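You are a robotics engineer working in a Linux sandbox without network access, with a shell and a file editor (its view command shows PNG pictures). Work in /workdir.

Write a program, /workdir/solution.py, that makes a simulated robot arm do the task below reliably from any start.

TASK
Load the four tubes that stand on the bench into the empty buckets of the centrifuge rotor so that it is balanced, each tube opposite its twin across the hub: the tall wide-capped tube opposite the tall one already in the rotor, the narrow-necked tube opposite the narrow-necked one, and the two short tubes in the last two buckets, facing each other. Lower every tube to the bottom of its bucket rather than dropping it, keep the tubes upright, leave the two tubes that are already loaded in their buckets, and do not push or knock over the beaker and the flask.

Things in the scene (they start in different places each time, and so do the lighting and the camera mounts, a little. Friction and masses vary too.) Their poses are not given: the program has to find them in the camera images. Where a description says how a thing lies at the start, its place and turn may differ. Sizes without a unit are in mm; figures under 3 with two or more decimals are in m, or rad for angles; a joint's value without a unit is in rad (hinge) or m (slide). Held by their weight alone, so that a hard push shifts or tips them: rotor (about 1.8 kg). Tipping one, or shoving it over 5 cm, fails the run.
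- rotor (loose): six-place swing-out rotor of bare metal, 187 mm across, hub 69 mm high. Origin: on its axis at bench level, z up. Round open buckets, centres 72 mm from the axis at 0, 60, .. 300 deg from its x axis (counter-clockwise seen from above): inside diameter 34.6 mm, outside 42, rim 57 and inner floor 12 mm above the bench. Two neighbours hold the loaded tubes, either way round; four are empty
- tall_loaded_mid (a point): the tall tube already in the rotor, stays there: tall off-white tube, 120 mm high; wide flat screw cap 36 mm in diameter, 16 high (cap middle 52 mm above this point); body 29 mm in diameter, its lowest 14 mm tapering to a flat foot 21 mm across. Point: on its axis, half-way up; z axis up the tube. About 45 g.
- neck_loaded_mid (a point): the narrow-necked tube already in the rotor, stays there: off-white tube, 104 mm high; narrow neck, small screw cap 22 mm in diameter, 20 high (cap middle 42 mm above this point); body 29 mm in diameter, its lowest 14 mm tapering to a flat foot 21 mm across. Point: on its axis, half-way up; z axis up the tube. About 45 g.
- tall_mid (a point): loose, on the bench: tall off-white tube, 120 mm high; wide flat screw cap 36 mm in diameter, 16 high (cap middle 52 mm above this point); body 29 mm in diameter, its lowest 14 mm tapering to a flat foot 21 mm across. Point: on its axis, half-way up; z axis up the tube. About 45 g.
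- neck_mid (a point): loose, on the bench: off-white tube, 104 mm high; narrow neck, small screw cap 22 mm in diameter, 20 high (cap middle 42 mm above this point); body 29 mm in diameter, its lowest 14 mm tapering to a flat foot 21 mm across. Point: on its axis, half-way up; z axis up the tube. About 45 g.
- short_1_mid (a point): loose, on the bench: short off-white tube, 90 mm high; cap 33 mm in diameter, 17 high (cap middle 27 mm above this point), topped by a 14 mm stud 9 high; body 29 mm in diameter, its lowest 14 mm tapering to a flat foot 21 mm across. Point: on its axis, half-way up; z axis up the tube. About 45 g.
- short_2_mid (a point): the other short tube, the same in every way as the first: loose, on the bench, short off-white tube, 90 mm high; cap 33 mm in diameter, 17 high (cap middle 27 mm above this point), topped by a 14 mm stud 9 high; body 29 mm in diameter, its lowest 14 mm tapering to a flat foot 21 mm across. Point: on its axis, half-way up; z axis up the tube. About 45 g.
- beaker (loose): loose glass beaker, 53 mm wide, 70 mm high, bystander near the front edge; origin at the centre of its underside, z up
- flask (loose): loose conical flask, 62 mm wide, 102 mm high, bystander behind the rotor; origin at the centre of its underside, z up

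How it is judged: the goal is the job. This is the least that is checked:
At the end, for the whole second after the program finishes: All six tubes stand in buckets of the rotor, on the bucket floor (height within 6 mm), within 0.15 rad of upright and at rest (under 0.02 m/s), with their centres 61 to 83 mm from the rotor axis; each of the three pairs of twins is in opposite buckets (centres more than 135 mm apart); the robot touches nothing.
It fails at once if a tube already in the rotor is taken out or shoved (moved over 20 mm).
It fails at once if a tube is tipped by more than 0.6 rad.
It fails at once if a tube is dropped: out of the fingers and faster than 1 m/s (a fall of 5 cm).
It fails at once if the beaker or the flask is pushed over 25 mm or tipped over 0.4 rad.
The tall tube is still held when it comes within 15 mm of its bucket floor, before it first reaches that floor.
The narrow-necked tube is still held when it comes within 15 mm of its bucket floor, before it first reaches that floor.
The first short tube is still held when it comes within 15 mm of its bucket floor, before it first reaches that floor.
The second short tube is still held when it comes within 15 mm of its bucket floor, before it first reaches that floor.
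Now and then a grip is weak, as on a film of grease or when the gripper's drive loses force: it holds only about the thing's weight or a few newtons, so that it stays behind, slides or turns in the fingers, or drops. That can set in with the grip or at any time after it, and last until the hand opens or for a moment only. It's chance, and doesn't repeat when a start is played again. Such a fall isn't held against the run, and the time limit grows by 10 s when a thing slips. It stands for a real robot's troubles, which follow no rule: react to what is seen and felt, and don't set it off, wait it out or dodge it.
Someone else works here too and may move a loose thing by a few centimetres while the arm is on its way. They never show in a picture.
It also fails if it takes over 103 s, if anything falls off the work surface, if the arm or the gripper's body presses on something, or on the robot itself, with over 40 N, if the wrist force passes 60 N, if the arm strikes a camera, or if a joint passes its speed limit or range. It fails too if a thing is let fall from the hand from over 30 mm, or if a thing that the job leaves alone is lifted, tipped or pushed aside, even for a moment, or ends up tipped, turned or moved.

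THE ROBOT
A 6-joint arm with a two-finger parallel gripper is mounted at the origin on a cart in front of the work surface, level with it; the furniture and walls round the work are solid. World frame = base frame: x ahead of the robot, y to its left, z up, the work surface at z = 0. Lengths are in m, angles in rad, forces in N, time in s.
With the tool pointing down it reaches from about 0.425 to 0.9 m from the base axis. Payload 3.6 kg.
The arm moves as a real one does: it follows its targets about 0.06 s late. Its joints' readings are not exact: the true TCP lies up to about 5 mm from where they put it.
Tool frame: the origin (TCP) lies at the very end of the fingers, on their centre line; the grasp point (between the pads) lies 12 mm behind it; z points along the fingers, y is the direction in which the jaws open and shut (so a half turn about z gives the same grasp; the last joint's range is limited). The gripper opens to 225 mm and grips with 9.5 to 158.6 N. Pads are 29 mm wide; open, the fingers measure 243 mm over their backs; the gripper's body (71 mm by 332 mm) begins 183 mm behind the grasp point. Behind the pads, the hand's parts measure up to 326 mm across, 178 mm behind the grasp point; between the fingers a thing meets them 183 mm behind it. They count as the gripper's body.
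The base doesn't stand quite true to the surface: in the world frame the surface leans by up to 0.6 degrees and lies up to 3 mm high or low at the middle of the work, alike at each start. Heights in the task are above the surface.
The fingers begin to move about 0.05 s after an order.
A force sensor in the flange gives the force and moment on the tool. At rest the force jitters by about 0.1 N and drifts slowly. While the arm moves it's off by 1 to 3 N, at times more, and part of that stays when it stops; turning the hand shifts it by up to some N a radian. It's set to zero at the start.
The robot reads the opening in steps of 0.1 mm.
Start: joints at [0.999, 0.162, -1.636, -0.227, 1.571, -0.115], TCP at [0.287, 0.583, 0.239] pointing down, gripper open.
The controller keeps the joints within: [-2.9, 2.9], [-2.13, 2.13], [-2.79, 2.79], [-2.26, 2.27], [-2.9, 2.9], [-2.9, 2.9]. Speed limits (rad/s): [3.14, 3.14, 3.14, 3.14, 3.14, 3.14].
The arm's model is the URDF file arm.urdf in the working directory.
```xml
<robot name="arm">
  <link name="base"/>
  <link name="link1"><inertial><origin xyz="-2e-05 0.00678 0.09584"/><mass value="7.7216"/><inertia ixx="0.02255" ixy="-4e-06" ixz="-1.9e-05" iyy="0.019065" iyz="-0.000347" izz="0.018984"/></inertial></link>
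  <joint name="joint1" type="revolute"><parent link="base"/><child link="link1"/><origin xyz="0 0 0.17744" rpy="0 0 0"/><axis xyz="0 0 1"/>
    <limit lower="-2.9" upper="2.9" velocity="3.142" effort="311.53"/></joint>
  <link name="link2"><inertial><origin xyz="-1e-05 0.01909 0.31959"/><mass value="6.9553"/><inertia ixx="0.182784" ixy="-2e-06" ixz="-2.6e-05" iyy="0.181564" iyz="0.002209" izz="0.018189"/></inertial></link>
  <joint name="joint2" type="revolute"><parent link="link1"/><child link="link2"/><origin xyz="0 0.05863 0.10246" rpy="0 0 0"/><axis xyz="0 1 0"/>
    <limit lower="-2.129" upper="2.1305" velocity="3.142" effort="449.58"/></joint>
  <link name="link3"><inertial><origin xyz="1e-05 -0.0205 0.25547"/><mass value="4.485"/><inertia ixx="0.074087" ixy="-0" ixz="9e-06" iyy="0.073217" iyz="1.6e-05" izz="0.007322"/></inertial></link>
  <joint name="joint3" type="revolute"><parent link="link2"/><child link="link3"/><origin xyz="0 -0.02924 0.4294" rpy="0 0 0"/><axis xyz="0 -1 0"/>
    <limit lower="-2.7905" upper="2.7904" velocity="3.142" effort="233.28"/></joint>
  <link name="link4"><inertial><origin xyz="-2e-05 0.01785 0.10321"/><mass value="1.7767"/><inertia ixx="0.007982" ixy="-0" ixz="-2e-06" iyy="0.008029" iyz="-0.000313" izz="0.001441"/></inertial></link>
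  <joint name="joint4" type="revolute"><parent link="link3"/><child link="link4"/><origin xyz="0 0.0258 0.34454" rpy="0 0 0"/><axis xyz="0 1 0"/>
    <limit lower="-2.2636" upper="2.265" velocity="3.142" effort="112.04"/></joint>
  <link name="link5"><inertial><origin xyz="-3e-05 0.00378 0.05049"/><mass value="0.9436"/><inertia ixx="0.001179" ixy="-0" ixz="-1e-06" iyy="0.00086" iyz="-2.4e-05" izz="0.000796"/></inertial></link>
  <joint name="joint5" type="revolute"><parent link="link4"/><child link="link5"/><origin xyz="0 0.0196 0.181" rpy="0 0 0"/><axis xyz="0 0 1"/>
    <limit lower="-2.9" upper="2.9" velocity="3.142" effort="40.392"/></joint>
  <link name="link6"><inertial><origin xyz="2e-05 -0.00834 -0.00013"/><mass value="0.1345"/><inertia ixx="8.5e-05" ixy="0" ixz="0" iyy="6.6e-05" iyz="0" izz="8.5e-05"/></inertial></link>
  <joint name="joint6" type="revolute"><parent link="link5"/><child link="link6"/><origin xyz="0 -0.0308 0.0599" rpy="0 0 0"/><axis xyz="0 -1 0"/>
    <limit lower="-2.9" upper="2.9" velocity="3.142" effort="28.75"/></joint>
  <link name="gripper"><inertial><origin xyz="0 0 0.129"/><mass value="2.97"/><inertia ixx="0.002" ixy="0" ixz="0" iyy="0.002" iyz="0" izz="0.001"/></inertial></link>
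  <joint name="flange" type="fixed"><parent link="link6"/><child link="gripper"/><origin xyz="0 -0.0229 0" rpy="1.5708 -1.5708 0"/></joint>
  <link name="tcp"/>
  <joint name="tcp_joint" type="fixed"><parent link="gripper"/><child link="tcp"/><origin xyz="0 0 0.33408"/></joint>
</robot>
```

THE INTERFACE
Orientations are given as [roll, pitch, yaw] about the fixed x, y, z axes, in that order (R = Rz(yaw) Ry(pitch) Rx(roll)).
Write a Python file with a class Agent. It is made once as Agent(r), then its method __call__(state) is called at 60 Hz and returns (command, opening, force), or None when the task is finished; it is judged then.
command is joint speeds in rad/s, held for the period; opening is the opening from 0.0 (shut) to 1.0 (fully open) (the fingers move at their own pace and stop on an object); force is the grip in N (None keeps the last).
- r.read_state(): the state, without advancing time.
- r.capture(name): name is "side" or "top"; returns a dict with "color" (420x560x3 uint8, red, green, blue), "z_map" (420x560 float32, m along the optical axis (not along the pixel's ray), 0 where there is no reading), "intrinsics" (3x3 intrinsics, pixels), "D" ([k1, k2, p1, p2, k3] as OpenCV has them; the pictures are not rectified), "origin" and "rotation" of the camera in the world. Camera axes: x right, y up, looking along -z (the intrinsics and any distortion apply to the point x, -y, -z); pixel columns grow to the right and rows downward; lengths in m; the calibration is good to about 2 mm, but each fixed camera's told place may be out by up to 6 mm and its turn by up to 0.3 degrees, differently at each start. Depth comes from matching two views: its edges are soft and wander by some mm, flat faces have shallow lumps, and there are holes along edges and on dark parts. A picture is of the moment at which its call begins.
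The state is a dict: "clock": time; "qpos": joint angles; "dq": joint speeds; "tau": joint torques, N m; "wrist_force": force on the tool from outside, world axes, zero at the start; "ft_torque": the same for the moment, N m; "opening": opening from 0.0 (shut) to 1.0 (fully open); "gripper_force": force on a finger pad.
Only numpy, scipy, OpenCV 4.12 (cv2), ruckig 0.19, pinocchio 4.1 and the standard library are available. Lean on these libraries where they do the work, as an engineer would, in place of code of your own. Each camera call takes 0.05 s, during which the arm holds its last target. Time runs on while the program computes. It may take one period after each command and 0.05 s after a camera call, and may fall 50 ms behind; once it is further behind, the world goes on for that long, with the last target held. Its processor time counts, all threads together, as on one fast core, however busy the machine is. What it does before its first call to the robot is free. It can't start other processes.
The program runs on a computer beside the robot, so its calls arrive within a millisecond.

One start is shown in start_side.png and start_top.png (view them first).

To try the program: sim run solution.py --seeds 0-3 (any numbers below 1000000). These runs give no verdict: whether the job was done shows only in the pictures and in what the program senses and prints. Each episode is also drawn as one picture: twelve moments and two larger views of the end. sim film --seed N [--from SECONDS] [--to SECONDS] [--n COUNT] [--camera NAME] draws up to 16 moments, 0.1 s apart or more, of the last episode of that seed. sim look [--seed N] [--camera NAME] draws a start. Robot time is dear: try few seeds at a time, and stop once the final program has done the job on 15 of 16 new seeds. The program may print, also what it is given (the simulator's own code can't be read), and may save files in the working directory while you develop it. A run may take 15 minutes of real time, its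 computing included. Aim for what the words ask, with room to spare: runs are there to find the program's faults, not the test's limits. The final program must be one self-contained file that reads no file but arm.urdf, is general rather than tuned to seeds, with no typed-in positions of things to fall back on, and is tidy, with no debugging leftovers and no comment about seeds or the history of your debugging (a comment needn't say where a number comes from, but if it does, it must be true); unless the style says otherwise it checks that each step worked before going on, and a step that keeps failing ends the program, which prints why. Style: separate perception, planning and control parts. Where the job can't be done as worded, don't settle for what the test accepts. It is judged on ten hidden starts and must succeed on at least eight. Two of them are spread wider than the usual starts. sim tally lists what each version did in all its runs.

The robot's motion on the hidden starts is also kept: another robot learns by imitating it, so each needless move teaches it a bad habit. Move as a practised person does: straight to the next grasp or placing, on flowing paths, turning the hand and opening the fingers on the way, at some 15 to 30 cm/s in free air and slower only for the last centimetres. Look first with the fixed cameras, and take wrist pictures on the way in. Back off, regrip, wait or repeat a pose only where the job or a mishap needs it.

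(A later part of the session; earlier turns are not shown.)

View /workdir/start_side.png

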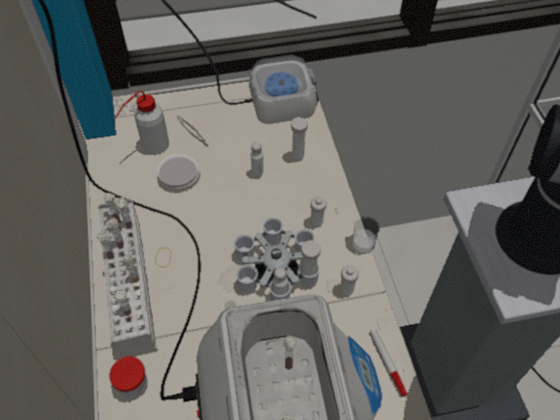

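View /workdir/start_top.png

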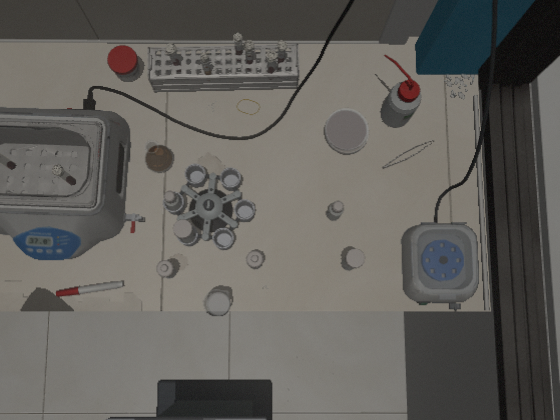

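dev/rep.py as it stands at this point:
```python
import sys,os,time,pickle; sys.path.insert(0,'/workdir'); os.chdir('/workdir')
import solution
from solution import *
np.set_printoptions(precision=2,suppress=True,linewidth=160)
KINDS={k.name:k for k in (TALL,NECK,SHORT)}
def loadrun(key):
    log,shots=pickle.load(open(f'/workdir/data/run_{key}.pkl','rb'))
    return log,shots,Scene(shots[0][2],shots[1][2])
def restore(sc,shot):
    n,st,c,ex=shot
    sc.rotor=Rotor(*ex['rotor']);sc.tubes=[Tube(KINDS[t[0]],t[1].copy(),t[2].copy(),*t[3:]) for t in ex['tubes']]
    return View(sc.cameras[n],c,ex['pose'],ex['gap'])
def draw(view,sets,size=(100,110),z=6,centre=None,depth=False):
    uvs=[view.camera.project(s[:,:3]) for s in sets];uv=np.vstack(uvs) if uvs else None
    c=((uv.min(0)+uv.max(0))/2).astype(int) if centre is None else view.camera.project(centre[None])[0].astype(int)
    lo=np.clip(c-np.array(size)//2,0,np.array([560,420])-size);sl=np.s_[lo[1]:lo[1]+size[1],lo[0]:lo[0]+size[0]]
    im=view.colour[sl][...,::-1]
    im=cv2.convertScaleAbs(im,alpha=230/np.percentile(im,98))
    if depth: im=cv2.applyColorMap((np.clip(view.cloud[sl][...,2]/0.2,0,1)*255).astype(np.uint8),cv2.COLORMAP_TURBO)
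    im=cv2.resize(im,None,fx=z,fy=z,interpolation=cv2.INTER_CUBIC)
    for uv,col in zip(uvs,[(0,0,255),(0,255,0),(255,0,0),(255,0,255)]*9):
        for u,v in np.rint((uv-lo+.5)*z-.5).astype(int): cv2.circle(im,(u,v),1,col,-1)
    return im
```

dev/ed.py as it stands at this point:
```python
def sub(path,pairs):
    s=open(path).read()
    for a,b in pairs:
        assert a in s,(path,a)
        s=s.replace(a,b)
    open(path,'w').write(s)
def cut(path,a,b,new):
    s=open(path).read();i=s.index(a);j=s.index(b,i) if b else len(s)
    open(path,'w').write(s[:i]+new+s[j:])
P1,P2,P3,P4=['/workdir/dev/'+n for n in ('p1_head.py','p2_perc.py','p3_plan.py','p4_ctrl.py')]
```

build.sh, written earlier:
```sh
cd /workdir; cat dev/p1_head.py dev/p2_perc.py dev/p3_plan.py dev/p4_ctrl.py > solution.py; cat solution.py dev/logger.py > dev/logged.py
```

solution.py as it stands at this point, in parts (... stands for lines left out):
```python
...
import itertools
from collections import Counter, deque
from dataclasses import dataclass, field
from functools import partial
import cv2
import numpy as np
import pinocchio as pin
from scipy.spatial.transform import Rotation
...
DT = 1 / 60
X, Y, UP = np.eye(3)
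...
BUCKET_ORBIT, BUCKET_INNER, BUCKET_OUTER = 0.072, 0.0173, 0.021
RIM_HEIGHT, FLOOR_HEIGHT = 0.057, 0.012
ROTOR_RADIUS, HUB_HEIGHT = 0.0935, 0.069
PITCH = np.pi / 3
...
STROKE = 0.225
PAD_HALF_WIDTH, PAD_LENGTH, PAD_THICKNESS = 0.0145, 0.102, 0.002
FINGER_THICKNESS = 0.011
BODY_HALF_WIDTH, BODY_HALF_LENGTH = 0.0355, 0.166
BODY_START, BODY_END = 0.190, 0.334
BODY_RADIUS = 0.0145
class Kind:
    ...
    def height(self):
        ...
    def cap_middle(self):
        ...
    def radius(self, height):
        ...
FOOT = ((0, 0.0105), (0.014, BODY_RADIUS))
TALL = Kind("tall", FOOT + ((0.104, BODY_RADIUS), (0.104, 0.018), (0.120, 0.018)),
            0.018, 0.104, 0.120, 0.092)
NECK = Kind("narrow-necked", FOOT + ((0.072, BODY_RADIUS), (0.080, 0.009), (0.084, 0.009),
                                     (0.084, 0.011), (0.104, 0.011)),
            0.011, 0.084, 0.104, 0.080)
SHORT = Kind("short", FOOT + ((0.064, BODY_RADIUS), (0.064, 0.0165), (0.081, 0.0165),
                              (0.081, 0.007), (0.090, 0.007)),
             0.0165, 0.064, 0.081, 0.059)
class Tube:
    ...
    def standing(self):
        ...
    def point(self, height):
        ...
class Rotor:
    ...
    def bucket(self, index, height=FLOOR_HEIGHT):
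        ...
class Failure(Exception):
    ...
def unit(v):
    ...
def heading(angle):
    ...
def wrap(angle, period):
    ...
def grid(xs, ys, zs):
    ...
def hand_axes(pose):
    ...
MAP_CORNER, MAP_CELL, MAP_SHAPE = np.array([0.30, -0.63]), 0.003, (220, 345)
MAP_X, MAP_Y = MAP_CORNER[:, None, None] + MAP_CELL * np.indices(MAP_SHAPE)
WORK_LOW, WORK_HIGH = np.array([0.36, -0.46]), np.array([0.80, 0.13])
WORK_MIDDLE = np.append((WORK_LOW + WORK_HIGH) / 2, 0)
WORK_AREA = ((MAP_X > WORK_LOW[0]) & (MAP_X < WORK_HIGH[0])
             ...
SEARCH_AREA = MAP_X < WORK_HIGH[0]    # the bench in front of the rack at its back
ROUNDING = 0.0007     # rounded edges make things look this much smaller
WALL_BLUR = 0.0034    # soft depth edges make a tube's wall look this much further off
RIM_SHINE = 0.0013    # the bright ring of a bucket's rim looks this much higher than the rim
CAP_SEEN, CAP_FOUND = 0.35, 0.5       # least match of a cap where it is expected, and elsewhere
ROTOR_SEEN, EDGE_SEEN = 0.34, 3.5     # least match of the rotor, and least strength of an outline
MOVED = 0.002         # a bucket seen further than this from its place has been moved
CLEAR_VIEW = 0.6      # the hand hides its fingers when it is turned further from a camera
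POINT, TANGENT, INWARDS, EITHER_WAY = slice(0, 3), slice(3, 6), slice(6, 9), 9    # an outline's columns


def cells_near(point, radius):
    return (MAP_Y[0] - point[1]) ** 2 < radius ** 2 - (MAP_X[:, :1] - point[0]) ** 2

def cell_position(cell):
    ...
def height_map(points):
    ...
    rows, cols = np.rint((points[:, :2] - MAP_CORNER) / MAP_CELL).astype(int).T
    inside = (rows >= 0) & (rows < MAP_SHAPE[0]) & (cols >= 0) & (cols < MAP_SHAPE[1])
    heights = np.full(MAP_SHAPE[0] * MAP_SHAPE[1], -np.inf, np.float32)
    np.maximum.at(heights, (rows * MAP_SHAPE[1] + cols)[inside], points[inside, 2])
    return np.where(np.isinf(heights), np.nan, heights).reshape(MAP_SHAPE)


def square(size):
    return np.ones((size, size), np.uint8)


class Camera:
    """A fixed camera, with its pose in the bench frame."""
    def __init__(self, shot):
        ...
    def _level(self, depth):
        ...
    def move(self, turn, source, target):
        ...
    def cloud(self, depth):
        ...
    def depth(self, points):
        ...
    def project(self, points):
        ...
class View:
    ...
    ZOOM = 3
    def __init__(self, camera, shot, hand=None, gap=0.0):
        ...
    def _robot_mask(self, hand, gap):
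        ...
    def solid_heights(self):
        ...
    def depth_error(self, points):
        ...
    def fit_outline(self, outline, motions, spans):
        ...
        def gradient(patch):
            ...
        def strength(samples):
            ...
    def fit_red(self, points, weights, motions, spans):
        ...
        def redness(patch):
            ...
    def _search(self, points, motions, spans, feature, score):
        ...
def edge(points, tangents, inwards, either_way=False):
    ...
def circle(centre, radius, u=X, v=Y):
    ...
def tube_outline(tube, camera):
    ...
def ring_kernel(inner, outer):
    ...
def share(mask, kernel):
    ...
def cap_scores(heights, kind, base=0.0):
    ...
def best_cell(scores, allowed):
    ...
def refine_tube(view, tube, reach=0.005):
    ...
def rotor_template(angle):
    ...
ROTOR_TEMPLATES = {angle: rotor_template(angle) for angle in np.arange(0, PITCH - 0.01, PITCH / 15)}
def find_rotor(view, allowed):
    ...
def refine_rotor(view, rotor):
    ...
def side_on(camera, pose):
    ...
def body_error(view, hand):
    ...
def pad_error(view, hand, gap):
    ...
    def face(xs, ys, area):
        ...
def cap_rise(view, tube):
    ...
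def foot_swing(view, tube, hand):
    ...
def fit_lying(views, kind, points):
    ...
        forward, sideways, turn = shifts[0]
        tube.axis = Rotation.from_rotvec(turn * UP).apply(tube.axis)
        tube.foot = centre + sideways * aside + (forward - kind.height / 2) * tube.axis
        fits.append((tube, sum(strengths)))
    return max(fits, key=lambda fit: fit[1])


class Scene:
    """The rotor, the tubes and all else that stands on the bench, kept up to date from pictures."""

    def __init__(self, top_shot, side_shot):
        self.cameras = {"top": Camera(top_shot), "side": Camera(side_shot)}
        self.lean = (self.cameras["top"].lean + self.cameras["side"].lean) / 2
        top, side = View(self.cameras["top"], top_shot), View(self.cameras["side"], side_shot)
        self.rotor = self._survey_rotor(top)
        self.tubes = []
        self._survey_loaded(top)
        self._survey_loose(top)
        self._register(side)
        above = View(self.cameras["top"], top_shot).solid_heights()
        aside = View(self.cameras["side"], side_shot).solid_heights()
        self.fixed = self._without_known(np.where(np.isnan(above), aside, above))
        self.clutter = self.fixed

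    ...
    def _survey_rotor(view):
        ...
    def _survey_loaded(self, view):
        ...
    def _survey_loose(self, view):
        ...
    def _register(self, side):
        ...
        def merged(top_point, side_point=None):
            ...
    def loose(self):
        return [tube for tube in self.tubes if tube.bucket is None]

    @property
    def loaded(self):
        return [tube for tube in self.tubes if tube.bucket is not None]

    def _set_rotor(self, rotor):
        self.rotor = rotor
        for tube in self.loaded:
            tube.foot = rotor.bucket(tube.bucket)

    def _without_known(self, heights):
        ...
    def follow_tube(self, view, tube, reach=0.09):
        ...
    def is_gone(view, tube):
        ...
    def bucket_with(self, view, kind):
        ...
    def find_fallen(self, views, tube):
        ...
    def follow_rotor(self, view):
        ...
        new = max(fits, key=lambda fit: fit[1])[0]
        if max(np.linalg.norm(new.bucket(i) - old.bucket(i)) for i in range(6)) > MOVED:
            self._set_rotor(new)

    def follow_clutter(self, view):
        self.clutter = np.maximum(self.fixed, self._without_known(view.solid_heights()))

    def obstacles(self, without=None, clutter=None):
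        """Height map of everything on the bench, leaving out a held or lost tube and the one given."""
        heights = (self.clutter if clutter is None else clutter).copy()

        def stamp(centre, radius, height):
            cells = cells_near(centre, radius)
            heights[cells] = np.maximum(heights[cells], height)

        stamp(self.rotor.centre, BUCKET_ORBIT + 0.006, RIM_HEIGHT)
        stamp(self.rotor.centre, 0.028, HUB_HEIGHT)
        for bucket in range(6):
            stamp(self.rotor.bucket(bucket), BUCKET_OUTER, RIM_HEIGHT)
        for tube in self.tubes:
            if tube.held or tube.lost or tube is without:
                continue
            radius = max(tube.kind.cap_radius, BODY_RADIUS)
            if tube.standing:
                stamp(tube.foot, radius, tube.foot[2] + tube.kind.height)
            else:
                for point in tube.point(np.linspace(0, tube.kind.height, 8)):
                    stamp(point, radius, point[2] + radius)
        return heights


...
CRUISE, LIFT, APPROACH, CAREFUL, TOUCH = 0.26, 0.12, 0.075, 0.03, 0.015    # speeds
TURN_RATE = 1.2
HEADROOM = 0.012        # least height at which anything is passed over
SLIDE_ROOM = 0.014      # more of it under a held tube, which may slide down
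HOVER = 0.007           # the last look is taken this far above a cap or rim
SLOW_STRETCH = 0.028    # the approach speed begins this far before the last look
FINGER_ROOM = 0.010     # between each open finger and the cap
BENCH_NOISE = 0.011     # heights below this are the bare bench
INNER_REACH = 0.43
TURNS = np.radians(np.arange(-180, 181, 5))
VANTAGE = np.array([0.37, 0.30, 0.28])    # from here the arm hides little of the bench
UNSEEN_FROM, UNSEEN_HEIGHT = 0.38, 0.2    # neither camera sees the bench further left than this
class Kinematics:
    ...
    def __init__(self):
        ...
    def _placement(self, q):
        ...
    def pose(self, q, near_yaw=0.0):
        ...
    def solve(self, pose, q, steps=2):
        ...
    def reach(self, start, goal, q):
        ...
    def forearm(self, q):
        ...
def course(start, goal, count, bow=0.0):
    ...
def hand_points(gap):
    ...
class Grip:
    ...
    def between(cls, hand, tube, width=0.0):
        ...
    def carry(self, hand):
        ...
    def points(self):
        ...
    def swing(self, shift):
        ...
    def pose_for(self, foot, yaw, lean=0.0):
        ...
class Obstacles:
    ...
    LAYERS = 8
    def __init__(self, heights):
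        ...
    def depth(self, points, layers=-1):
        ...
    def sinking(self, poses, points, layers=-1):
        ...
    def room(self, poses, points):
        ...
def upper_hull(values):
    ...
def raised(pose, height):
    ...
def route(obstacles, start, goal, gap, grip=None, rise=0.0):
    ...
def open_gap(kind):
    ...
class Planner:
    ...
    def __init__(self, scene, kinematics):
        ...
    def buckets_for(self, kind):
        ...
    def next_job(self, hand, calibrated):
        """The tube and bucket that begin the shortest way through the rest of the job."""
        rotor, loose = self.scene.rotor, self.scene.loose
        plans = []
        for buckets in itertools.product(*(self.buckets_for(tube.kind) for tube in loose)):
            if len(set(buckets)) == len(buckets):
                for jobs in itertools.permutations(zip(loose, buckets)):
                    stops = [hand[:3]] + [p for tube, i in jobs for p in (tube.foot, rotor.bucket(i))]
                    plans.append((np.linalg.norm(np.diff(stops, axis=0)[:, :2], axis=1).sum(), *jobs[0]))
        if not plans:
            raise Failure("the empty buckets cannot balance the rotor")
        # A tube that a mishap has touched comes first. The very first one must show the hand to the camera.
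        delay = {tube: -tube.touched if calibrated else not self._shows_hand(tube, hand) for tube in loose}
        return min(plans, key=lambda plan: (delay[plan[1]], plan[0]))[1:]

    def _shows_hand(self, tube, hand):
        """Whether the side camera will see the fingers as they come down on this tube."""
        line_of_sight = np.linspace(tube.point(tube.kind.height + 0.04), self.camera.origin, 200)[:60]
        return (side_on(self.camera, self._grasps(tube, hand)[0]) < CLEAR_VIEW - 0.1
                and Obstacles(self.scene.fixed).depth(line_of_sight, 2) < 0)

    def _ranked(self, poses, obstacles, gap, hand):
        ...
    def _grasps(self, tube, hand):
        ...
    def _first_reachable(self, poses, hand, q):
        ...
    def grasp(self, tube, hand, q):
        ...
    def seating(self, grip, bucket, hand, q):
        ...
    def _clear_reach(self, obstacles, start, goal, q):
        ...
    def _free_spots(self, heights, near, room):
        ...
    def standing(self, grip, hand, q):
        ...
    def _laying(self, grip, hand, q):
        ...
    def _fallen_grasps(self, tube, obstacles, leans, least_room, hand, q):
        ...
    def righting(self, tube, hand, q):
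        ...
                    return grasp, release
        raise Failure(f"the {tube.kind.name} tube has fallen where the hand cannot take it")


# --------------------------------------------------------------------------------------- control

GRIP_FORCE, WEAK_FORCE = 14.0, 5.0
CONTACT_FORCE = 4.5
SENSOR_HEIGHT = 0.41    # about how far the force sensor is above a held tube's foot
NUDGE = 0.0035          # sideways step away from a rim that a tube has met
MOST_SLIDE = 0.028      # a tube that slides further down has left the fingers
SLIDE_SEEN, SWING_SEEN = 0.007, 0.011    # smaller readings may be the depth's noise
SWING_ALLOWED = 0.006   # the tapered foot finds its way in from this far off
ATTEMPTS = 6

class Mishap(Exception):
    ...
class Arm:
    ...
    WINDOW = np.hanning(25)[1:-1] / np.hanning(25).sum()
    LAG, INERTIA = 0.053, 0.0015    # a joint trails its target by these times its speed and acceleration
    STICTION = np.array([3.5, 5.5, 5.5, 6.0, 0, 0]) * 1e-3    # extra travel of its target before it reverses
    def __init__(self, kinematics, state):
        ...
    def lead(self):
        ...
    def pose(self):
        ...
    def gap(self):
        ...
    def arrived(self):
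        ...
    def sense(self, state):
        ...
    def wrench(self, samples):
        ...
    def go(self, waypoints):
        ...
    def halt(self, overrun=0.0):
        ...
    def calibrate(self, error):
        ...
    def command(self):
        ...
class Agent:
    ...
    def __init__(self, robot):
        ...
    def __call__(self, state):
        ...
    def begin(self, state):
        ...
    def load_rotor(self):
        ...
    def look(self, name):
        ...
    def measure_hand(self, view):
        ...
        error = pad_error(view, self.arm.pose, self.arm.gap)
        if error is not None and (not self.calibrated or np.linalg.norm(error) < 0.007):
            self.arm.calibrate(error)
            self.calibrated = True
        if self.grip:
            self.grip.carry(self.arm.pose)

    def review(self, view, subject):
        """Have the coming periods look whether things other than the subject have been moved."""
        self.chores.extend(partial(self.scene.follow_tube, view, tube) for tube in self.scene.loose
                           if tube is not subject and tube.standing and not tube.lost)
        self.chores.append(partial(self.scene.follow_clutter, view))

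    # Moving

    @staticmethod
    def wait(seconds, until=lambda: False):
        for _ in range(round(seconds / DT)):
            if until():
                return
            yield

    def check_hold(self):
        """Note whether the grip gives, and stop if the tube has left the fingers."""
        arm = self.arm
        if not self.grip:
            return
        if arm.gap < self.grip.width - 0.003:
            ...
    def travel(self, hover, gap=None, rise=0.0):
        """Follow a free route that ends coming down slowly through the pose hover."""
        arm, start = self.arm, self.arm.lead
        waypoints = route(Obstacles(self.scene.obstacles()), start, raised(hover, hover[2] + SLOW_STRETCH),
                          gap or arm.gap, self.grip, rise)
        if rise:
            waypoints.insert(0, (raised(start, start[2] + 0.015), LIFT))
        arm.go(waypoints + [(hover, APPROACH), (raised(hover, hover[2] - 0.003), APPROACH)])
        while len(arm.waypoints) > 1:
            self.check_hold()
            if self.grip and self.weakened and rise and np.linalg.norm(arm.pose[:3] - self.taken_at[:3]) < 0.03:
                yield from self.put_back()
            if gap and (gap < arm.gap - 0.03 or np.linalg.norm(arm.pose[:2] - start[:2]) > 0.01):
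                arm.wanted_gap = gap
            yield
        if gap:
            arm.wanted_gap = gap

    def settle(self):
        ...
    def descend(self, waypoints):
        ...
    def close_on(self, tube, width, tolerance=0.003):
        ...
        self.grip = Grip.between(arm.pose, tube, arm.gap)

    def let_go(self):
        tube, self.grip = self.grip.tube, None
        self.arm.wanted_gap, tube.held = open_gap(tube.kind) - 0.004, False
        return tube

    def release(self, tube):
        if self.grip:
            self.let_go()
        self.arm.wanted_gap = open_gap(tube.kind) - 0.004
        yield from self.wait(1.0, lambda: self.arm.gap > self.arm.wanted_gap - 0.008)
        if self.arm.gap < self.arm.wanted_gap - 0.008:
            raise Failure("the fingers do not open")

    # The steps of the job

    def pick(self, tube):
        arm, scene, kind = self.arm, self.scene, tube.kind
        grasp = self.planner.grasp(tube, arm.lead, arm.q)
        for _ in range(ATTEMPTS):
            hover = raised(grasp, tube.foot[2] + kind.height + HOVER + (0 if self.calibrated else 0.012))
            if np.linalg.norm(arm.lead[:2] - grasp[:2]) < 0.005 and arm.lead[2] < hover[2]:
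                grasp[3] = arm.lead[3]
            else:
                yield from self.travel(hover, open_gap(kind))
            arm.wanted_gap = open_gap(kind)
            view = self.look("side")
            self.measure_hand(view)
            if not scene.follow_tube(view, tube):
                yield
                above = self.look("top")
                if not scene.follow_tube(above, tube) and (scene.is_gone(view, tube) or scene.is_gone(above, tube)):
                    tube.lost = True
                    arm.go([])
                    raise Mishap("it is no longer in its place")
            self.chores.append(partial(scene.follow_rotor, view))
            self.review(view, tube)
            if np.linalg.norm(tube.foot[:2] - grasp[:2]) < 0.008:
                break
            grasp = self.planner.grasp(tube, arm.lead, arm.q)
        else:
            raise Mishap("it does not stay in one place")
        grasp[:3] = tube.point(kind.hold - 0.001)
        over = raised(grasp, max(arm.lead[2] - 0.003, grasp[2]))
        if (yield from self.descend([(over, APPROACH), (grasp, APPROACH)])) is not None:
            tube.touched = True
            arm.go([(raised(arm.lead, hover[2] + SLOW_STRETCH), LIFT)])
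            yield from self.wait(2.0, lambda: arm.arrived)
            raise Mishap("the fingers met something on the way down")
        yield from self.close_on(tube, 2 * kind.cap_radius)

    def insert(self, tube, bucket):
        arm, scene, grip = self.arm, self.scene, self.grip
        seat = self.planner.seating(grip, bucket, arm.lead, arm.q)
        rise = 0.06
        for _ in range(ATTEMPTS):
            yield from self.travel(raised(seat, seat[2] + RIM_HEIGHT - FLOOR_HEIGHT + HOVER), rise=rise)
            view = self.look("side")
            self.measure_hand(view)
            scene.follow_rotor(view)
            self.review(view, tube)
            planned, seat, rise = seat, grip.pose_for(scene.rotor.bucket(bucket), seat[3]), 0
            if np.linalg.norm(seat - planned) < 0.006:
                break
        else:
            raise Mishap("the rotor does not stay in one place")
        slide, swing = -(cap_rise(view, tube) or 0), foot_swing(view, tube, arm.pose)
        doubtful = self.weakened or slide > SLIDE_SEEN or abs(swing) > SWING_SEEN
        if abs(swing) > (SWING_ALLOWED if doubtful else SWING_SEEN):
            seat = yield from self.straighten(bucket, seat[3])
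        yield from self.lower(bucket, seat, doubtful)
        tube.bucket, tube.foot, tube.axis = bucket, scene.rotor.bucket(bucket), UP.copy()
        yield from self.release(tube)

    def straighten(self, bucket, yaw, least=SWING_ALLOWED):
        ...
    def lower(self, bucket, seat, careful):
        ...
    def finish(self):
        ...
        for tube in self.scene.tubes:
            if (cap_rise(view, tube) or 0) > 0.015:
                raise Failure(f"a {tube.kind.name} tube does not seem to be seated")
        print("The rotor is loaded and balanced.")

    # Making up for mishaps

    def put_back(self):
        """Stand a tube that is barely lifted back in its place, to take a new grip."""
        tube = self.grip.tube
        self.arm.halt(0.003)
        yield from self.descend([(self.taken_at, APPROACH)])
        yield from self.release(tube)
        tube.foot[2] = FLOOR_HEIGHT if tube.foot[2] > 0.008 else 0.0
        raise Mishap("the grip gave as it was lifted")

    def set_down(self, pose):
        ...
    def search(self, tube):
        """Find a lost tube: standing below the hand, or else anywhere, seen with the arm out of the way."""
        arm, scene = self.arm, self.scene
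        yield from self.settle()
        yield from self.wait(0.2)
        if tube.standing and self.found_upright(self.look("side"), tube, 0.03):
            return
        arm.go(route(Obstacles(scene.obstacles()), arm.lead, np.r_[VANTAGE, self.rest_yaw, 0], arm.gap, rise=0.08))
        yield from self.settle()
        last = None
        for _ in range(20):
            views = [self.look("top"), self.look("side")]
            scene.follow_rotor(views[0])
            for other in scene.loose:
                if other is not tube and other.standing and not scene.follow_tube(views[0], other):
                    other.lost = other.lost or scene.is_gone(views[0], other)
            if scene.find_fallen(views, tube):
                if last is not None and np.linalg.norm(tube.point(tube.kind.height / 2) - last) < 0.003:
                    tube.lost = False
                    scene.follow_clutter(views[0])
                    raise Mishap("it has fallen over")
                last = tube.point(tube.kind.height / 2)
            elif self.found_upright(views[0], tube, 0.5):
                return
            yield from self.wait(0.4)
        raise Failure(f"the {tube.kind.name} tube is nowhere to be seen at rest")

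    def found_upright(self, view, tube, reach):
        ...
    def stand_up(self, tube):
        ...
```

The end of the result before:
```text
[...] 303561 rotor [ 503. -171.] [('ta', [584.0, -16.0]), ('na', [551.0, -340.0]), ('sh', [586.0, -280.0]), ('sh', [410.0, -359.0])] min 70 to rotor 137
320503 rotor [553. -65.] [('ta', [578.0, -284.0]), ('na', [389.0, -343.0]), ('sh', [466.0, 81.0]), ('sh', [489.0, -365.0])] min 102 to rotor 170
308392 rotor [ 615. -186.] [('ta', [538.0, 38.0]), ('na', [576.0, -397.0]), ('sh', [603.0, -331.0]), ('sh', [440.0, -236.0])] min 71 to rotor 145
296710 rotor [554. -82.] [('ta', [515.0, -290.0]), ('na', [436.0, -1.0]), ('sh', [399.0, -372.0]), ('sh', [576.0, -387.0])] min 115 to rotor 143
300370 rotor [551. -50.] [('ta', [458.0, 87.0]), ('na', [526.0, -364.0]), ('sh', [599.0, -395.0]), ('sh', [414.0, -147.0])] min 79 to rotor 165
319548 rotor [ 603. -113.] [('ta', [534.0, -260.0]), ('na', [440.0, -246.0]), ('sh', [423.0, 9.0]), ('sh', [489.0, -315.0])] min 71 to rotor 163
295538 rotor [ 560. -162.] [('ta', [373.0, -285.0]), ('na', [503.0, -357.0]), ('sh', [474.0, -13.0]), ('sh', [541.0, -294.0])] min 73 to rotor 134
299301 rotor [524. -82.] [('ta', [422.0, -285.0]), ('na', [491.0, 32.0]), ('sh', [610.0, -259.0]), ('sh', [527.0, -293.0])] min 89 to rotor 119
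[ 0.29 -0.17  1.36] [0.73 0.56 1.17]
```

```bash
cd /workdir/dev && cat > t15.py <<'E'
from rep import *
for k in ['319404','319182','305443','321374','295781','303561','320503','308392','296710','300370','319548','295538','299301']:
    log,shots=pickle.load(open(f'/workdir/data/run_{k}.pkl','rb'))
    T=np.array([l[0]['clock'] for l in log]);pose=np.array([l[1] for l in log]);F=np.array([l[0]['wrist_force'] for l in log])
    sp=np.r_[0,np.linalg.norm(np.diff(pose[:,:3],axis=0),axis=1)/np.diff(T)]
    F2=(F+np.roll(F,1,0))/2
    slow=F[0].copy();d=[]
    for f,f2 in zip(F,F2):
        d.append(f2-slow);slow+=(f-slow)/30
    d=np.array(d)
    look=np.zeros(len(T),bool)
    for n,st,c,ex in shots[2:]: look|=(T>st['clock'])&(T<st['clock']+0.3)
    m=(pose[:,2]>0.115)&~look&(sp>0.03)
    print(k,'F range',F2[m].min(0),F2[m].max(0),'hp',d[m].min(0),d[m].max(0), 'cpu max',np.sort([l[4] for l in log])[-6:]*1000)
log,shots=pickle.load(open(f'/workdir/data/run_319548.pkl','rb'))
for l in log[-12:]: print(round(l[0]['clock'],3),l[1][:3]*1000,l[0]['wrist_force'])
E
python3 t15.py
```

```text
319404 F range [-6.1  -4.15 -4.34] [ 4.54  5.11 12.33] hp [-4.96 -4.31 -7.29] [ 5.03  4.68 11.06] cpu max [ 27.26  27.82  27.84  29.34  32.33 285.44]
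319182 F range [-3.25 -2.79 -3.71] [5.44 5.31 5.84] hp [-4.13 -3.46 -4.23] [3.77 4.25 5.54] cpu max [ 27.19  29.14  31.52  32.29  40.32 298.09]
305443 F range [-5.   -3.84 -3.67] [5.15 4.58 9.95] hp [-4.94 -3.53 -3.84] [4.41 3.92 9.19] cpu max [ 24.73  25.74  27.09  27.14  33.98 269.9 ]
321374 F range [-2.81 -4.49 -3.25] [4.04 5.13 6.58] hp [-2.82 -4.67 -3.76] [2.39 4.81 5.55] cpu max [ 24.29  27.05  27.21  28.33  34.18 292.09]
295781 F range [-5.57 -6.71 -4.01] [ 5.71 11.79 11.96] hp [-4.85 -4.57 -4.31] [ 4.46 12.16 11.05] cpu max [ 35.25  80.3  100.32 102.73 111.45 349.14]
303561 F range [-4.73 -4.47 -4.45] [2.86 4.9  5.42] hp [-3.58 -3.63 -4.17] [3.27 4.1  5.76] cpu max [ 69.96  76.49  77.67  78.11  88.65 322.04]
320503 F range [-5.05 -4.32 -4.5 ] [2.63 4.46 6.06] hp [-4.14 -4.05 -4.83] [2.85 4.29 5.37] cpu max [ 25.13  25.16  26.85  27.74  27.97 305.13]
308392 F range [-4.52 -5.04 -3.47] [4.9  4.65 7.37] hp [-3.7  -3.98 -3.78] [4.66 3.85 6.48] cpu max [ 27.36  27.98  28.45  31.99  32.55 327.19]
296710 F range [-4.82 -5.62 -3.94] [4.55 4.87 6.67] hp [-4.33 -4.04 -4.1 ] [4.32 4.22 6.4 ] cpu max [ 27.9   28.44  28.71  33.76  35.61 338.72]
300370 F range [-4.88 -4.35 -3.55] [3.61 5.23 5.9 ] hp [-3.74 -4.52 -3.65] [3.52 4.4  5.48] cpu max [ 26.22  26.77  29.32  29.97  33.58 371.03]
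319548 F range [-5.45 -5.38 -3.38] [ 4.07  4.89 46.71] hp [-5.14 -4.36 -3.94] [ 3.27  4.25 42.87] cpu max [ 12.29  13.89  14.18  20.05  25.11 273.65]
295538 F range [-4.33 -3.97 -4.08] [4.54 5.04 6.36] hp [-3.6  -3.76 -4.22] [4.29 4.97 6.3 ] cpu max [ 24.08  26.84  28.11  30.54  33.47 321.97]
299301 F range [-4.9 -4.  -2.8] [3.23 5.21 5.88] hp [-4.29 -3.92 -3.56] [3.49 4.73 6.53] cpu max [ 26.6   26.67  26.74  27.05  29.61 348.36]
9.483 [ 497.18 -303.62  132.06] [-1.55 -2.69  1.34]
9.5 [ 495.56 -305.82  130.42] [-1.07 -3.05  0.77]
9.517 [ 494.11 -307.76  128.74] [-0.87 -3.86  1.01]
9.533 [ 492.86 -309.42  127.06] [-1.14 -4.66  0.88]
9.55 [ 491.81 -310.85  125.41] [-0.56 -3.71  0.12]
9.567 [ 490.93 -312.    123.75] [-1.21 -2.42  0.22]
9.583 [ 490.24 -312.94  122.17] [-1.7  -2.06  0.71]
9.6 [ 489.71 -313.66  120.61] [-0.86 -1.92  1.36]
9.617 [ 489.71 -314.46  119.5 ] [-1.85 -1.98 25.79]
9.633 [ 490.41 -315.52  119.1 ] [ 0.8  -3.4  28.44]
9.65 [ 491.17 -316.43  118.73] [ 2.44 -4.82 39.19]
9.667 [ 491.8  -317.16  118.25] [ 3.06 -5.94 54.23]
```

```bash
cd /workdir/dev && cat > e1.py <<'E'
from ed import *
sub(P2,[
('''CLEAR_VIEW = 0.6 ''','''NEIGHBOURHOOD = 0.105    # a tube this near another may be moved into the way of the fingers that take it
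CLEAR_VIEW = 0.6 '''),
('''    def _set_rotor(self, rotor):''','''    @property
    def waiting(self):
        """The loose tubes that are known to stand on the bench."""
        return [tube for tube in self.loose if tube.standing and not tube.held and not tube.lost]

    def neighbours(self, tube):
        return [other for other in self.waiting
                if other is not tube and np.linalg.norm(other.foot - tube.foot) < NEIGHBOURHOOD]

    def _set_rotor(self, rotor):'''),
('''    def obstacles(self, without=None, clutter=None):
        """Height map of everything on the bench, leaving out a held or lost tube and the one given."""''',
'''    def obstacles(self, without=None, clutter=None, unsure=()):
        """Height map of everything on the bench, leaving out a held or lost tube and the one given.

        The tubes named unsure are drawn wider, as someone may move them before the hand gets there.
        """'''),
('''            radius = max(tube.kind.cap_radius, BODY_RADIUS)
            if tube.standing:''','''            radius = max(tube.kind.cap_radius, BODY_RADIUS) + (LEEWAY if tube in unsure else 0)
            if tube.standing:'''),
('''NEIGHBOURHOOD = 0.105 ''','''LEEWAY = 0.025        # extra room round a tube that may be moved
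NEIGHBOURHOOD = 0.105 '''),
])
sub(P3,[
('''        delay = {tube: -tube.touched if calibrated else not self._shows_hand(tube, hand) for tube in loose}
''','''        # Of two neighbours the taller goes first.
        delay = {tube: (-tube.touched if calibrated else not self._shows_hand(tube, hand),
                        self.clear_height(tube) > tube.foot[2] + tube.kind.height) for tube in loose}
'''),
('''    def _shows_hand(self''','''    def clear_height(self, tube):
        """The height above which the fingers are safe from a tube and from its neighbours."""
        return max(each.foot[2] + each.kind.height for each in [tube, *self.scene.neighbours(tube)])

    def _shows_hand(self'''),
])
sub(P4,[
('''CONTACT_FORCE = 4.5
''','''CONTACT_FORCE, BUMP_FORCE = 4.5, 13.0    # what counts as contact in a slow move, and in a fast one
'''),
('''    def review(self, view, subject):''','''    def review(self, view, subject=None):'''),
('''        self.chores.extend(partial(self.scene.follow_tube, view, tube) for tube in self.scene.loose
                           if tube is not subject and tube.standing and not tube.lost)
        self.chores.append(partial(self.scene.follow_clutter, view))
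''','''        self.chores.extend(partial(self.scene.follow_tube, view, tube)
                           for tube in self.scene.waiting if tube is not subject)
        self.chores.append(partial(self.scene.follow_clutter, view))

    def locate(self, view, tube):
        """Look for a tube and its neighbours from above it. Returns whether any of them has been moved."""
        scene, neighbours = self.scene, self.scene.neighbours(tube)
        before = {each: each.foot for each in [tube, *neighbours]}
        for other in neighbours:
            scene.follow_tube(view, other)
        if not scene.follow_tube(view, tube):
            yield
            above = self.look("top")
            if not scene.follow_tube(above, tube) and (scene.is_gone(view, tube) or scene.is_gone(above, tube)):
                tube.lost = True
                self.arm.go([])
                raise Mishap("it is no longer in its place")
        return any(np.linalg.norm(each.foot - foot) > 0.006 for each, foot in before.items())
'''),
('''        waypoints = route(Obstacles(self.scene.obstacles()), start, raised(hover, hover[2] + SLOW_STRETCH),
                          gap or arm.gap, self.grip, rise)
''','''        unsure = [tube for tube in self.scene.waiting if np.linalg.norm(tube.foot[:2] - start[:2]) > NEIGHBOURHOOD]
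        waypoints = route(Obstacles(self.scene.obstacles(unsure=unsure)), start,
                          raised(hover, hover[2] + SLOW_STRETCH), gap or arm.gap, self.grip, rise)
'''),
('''        while len(arm.waypoints) > 1:
            self.check_hold()
''','''        while len(arm.waypoints) > 1:
            self.check_hold()
            if arm.wrench(1)[2] - free > BUMP_FORCE:
                yield from self.back_off()
'''),
('''        arm.go(waypoints + [(hover, APPROACH), (raised(hover, hover[2] - 0.003), APPROACH)])
''','''        arm.go(waypoints + [(hover, APPROACH), (raised(hover, hover[2] - 0.003), APPROACH)])
        free = max(arm.wrench(1)[2], 0)
'''),
('''        self.arm.wanted_gap = open_gap(tube.kind) - 0.004
        yield from self.wait(1.0, lambda: self.arm.gap > self.arm.wanted_gap - 0.008)
''','''        self.arm.wanted_gap = open_gap(tube.kind) - 0.004
        yield
        self.review(self.look("top"), tube)    # this camera sees what the hand hides from the other
        yield from self.wait(1.0, lambda: self.arm.gap > self.arm.wanted_gap - 0.008 and not self.chores)
'''),
('''    def release(self, tube):
''','''    def release(self, tube):
        """Open the fingers, and meanwhile look at the tubes that are still to be taken."""
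'''),
('''    def put_back(self):''','''    def back_off(self):
        """Rise from something that the hand has met, and look at the scene again."""
        arm = self.arm
        arm.halt(0.003)
        arm.go([(raised(arm.lead, arm.lead[2] + SLOW_STRETCH), LIFT)])
        yield from self.settle()
        view = self.look("side")
        self.scene.follow_rotor(view)
        self.review(view)
        yield from self.wait(1.0, lambda: not self.chores)
        raise Mishap("the hand met something on its way down")

    def put_back(self):'''),
('''            for other in scene.loose:
                if other is not tube and other.standing and not scene.follow_tube(views[0], other):
                    other.lost = other.lost or scene.is_gone(views[0], other)
''','''            for other in scene.waiting:
                other.lost = not scene.follow_tube(views[0], other) and scene.is_gone(views[0], other)
'''),
])
cut(P4,'    def pick(self, tube):','    def insert(self','''    def pick(self, tube):
        arm, kind = self.arm, tube.kind
        grasp = self.planner.grasp(tube, arm.lead, arm.q)
        for _ in range(ATTEMPTS):
            if np.linalg.norm(arm.lead[:2] - grasp[:2]) < 0.005 and arm.lead[2] < tube.foot[2] + kind.height:
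                grasp[3] = arm.lead[3]    # the fingers are round it already
            else:
                height = self.planner.clear_height(tube) + HOVER + (0 if self.calibrated else 0.012)
                yield from self.travel(raised(grasp, height), open_gap(kind))
            arm.wanted_gap = open_gap(kind)
            view = self.look("side")
            self.measure_hand(view)
            planned = grasp
            if (yield from self.locate(view, tube)):
                grasp = self.planner.grasp(tube, arm.lead, arm.q)
            self.chores.append(partial(self.scene.follow_rotor, view))
            self.review(view, tube)
            if np.linalg.norm(grasp[:2] - planned[:2]) < 0.008 and abs(grasp[3] - planned[3]) < 0.1:
                break
        else:
            raise Mishap("it does not stay in one place")
        grasp[:3] = tube.point(kind.hold - 0.001)
        over = raised(grasp, max(arm.lead[2] - 0.003, grasp[2]))
        if (yield from self.descend([(over, APPROACH), (grasp, APPROACH)])) is not None:
            tube.touched = True
            yield from self.back_off()
        yield from self.close_on(tube, 2 * kind.cap_radius)

''')
sub('/workdir/dev/logger.py',[('class _R:','''_fc = Scene.follow_clutter
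def _fc2(s, v):
    _fc(s, v); new = (s.clutter > cv2.dilate(s.fixed, square(5)) + 0.02) & (MAP_X > 0.36) & (MAP_X < 0.75) & (MAP_Y < 0.12) & (MAP_Y > -0.45)
    if new.sum() > 8: print(_t(), 'clutter', new.sum(), s.clutter[new].max().round(3), np.median(MAP_X[new]).round(3), np.median(MAP_Y[new]).round(3))
Scene.follow_clutter = _fc2
class _R:''')])
E
python3 e1.py && cd .. && sh dev/build.sh && sim run dev/logged.py --seeds 13
```

```text
seed 13: ran (27.01 s, 0.24 s of it while the program computed)
  peaks (forces smoothed over 0.04 s; joint_speed as a share of its limit): {'wrist_N': 7.02, 'joint_speed': 0.31}; upsets: ['tall was moved 32 mm at 5.7 s']
  printed:
    [3.02 bod [ 0.21  0.43 -3.5 ]] [3.02 pad [-1.93  0.95 -0.  ]] 3.16 clutter 52 0.06 0.363 -0.118
    4.38 grip short 32.6 view 0.04
    [6.08 pad [ 0.78 -0.15  0.  ]] [6.08 cap ('short', 3.0)] [6.08 foo ('short', 6.5)] 6.19 clutter 42 0.055 0.363 -0.134
    7.28 descend [-1.35 -0.13  7.79  0.17  0.81 -0.  ] [ 0.25 -0.31  4.22]
    7.36 follow tall True [ 534.17 -259.93    0.  ] [-17.45 -26.78   0.  ]
    [9.06 pad [ 0.39 -0.08  0.  ]] 9.18 clutter 52 0.059 0.363 -0.118
    10.24 grip tall 35.4 view 0.04
    [11.96 pad [-0.95  0.19 -0.  ]] [11.96 cap ('tall', 1.2)] [11.96 foo ('tall', 0.9)] 12.06 clutter 42 0.055 0.363 -0.134
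    13.21 descend [-1.48  0.05  9.27  0.    0.69 -0.01] [ 0.29 -0.49  3.54]
    [14.68 pad [ 0.74 -0.15  0.  ]] 14.78 clutter 46 0.055 0.363 -0.128
    15.86 grip narro 21.6 view 0.14
    [17.88 pad [-0.38  0.07 -0.  ]] [17.88 cap ('narro', 0.4)] [17.88 foo ('narro', -1.8)] 17.96 clutter 53 0.089 0.363 -0.117
    19.11 descend [-1.96  0.02  9.3   0.05  0.79  0.  ] [ 0.19 -0.44  3.79]
    19.21 clutter 11 0.0 0.363 -0.09
    [21.06 pad [ 0.88 -0.17  0.  ]] 21.14 clutter 43 0.059 0.363 -0.132
    22.29 grip short 32.6 view 0.06
    [23.66 pad [-1.24  0.24 -0.  ]] [23.66 cap ('short', 0.6)] [23.66 foo ('short', -0.6)] 23.73 clutter 46 0.055 0.363 -0.128
    24.88 descend [-3.13  0.42 10.3   0.16  1.13 -0.03] [ 0.04 -0.45  3.87]
    24.96 clutter 31 0.0 0.363 -0.12
    [25.66 cap ('tall', 1.4)] [25.66 cap ('narro', -2.3)] [25.66 cap ('tall', 2.9)] [25.66 cap ('narro', -1.4)] [25.66 cap ('short', 2.4)] [25.66 cap ('short', 1.5)] The rotor is loaded and balanced.
    gaps [(0.0, 0.358)] end 25.66 log 319548
seed 13 drawn, picture: /workdir/pics/film_33_13.png
1 run
```

View /workdir/pics/film_33_13.png

```bash
cd /workdir/dev && cat > t16.py <<'E'
from rep import *
ims=[]
for k in ['319548','319404','305443','321374','308392','296710','300370','295538']:
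    log,shots,sc=loadrun(k)
    h=sc.obstacles()
    im=cv2.applyColorMap((np.clip(h/0.14,0,1)*255).astype(np.uint8),cv2.COLORMAP_TURBO)[::-1,::-1][50:,70:300]
    ims.append(cv2.resize(im,None,fx=2,fy=2,interpolation=cv2.INTER_NEAREST))
cv2.imwrite('pics/a.png',np.vstack([np.hstack(ims[:4]),np.hstack(ims[4:])]))
E
python3 t16.py
```

View /workdir/pics/a.png

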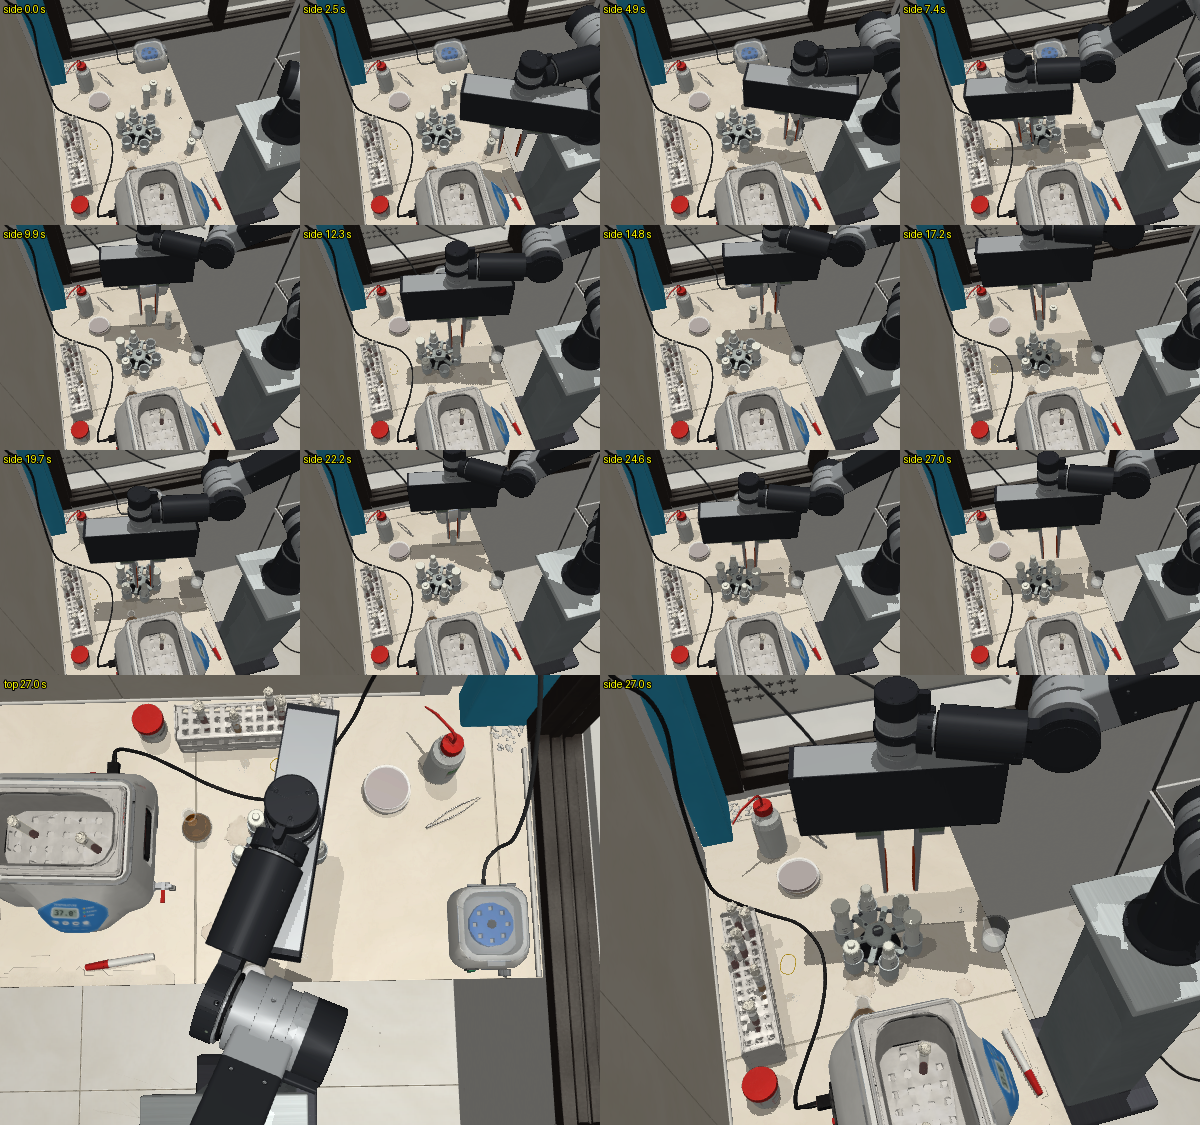

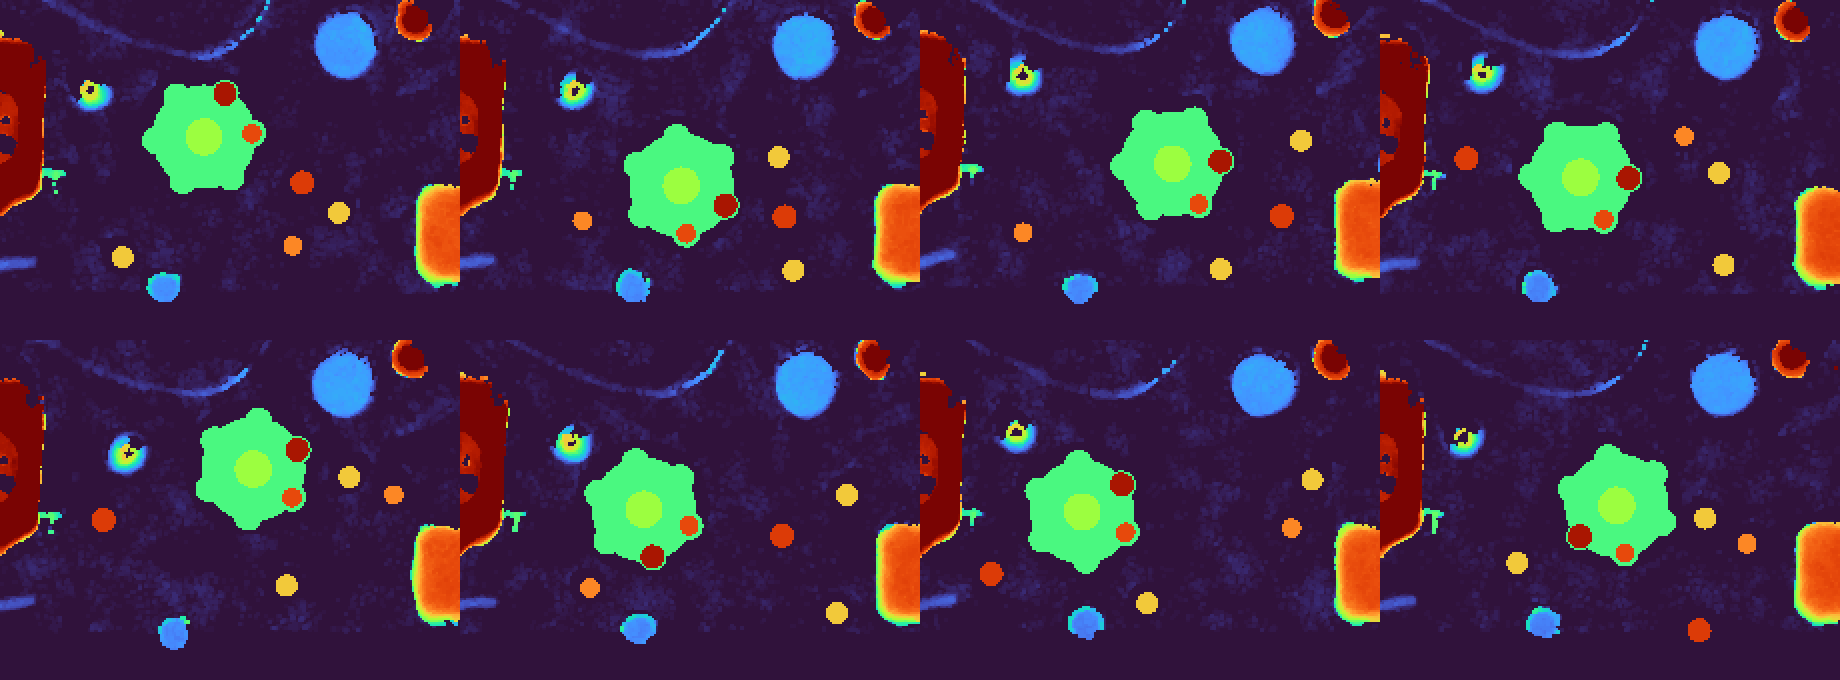

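```bash
cd /workdir/dev && cat > e2.py <<'E'
from ed import *
sub(P1,[('''# Hand
''','''# Glassware: radius and height
BEAKER, FLASK_NECK = (0.029, 0.070), (0.018, 0.102)

# Hand
''')])
sub(P2,[
('''def square(size):''','''def stamp(heights, centre, radius, height):
    cells = cells_near(centre, radius)
    heights[cells] = np.maximum(heights[cells], height)


def square(size):'''),
('''class Scene:
''','''def with_glassware(heights):
    """Depth misses thin glass, so the patches that fit the beaker or the flask get their full height."""
    raised_cells = cv2.morphologyEx((heights > 0.013).astype(np.uint8), cv2.MORPH_CLOSE, square(3))
    count, labels, stats, middles = cv2.connectedComponentsWithStats(
        cv2.morphologyEx(raised_cells, cv2.MORPH_OPEN, square(5)))
    for i in range(1, count):
        sizes = MAP_CELL * stats[i, [cv2.CC_STAT_WIDTH, cv2.CC_STAT_HEIGHT]]
        if sizes.min() > 0.03 and sizes.max() < 0.075:
            shape = FLASK_NECK if np.percentile(heights[labels == i], 75) > 0.045 else BEAKER
            stamp(heights, MAP_CORNER + MAP_CELL * middles[i, ::-1], *shape)
    return heights


class Scene:
'''),
('''self.fixed = self._without_known(np.where(np.isnan(above), aside, above))''','''self.fixed = with_glassware(self._without_known(np.where(np.isnan(above), aside, above)))'''),
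('''.copy()

        def stamp(centre, radius, height):
            cells = cells_near(centre, radius)
            heights[cells] = np.maximum(heights[cells], height)

        stamp(self.rotor.centre, BUCKET_ORBIT''','''.copy()
        stamp(heights, self.rotor.centre, BUCKET_ORBIT'''),
('stamp(self.rotor.centre, 0.028','stamp(heights, self.rotor.centre, 0.028'),
('stamp(self.rotor.bucket(bucket)','stamp(heights, self.rotor.bucket(bucket)'),
('stamp(tube.foot,','stamp(heights, tube.foot,'),
('stamp(point,','stamp(heights, point,'),
])
E
python3 e2.py && cd .. && sh dev/build.sh && cd dev && python3 t16.py
```

View /workdir/pics/a.png

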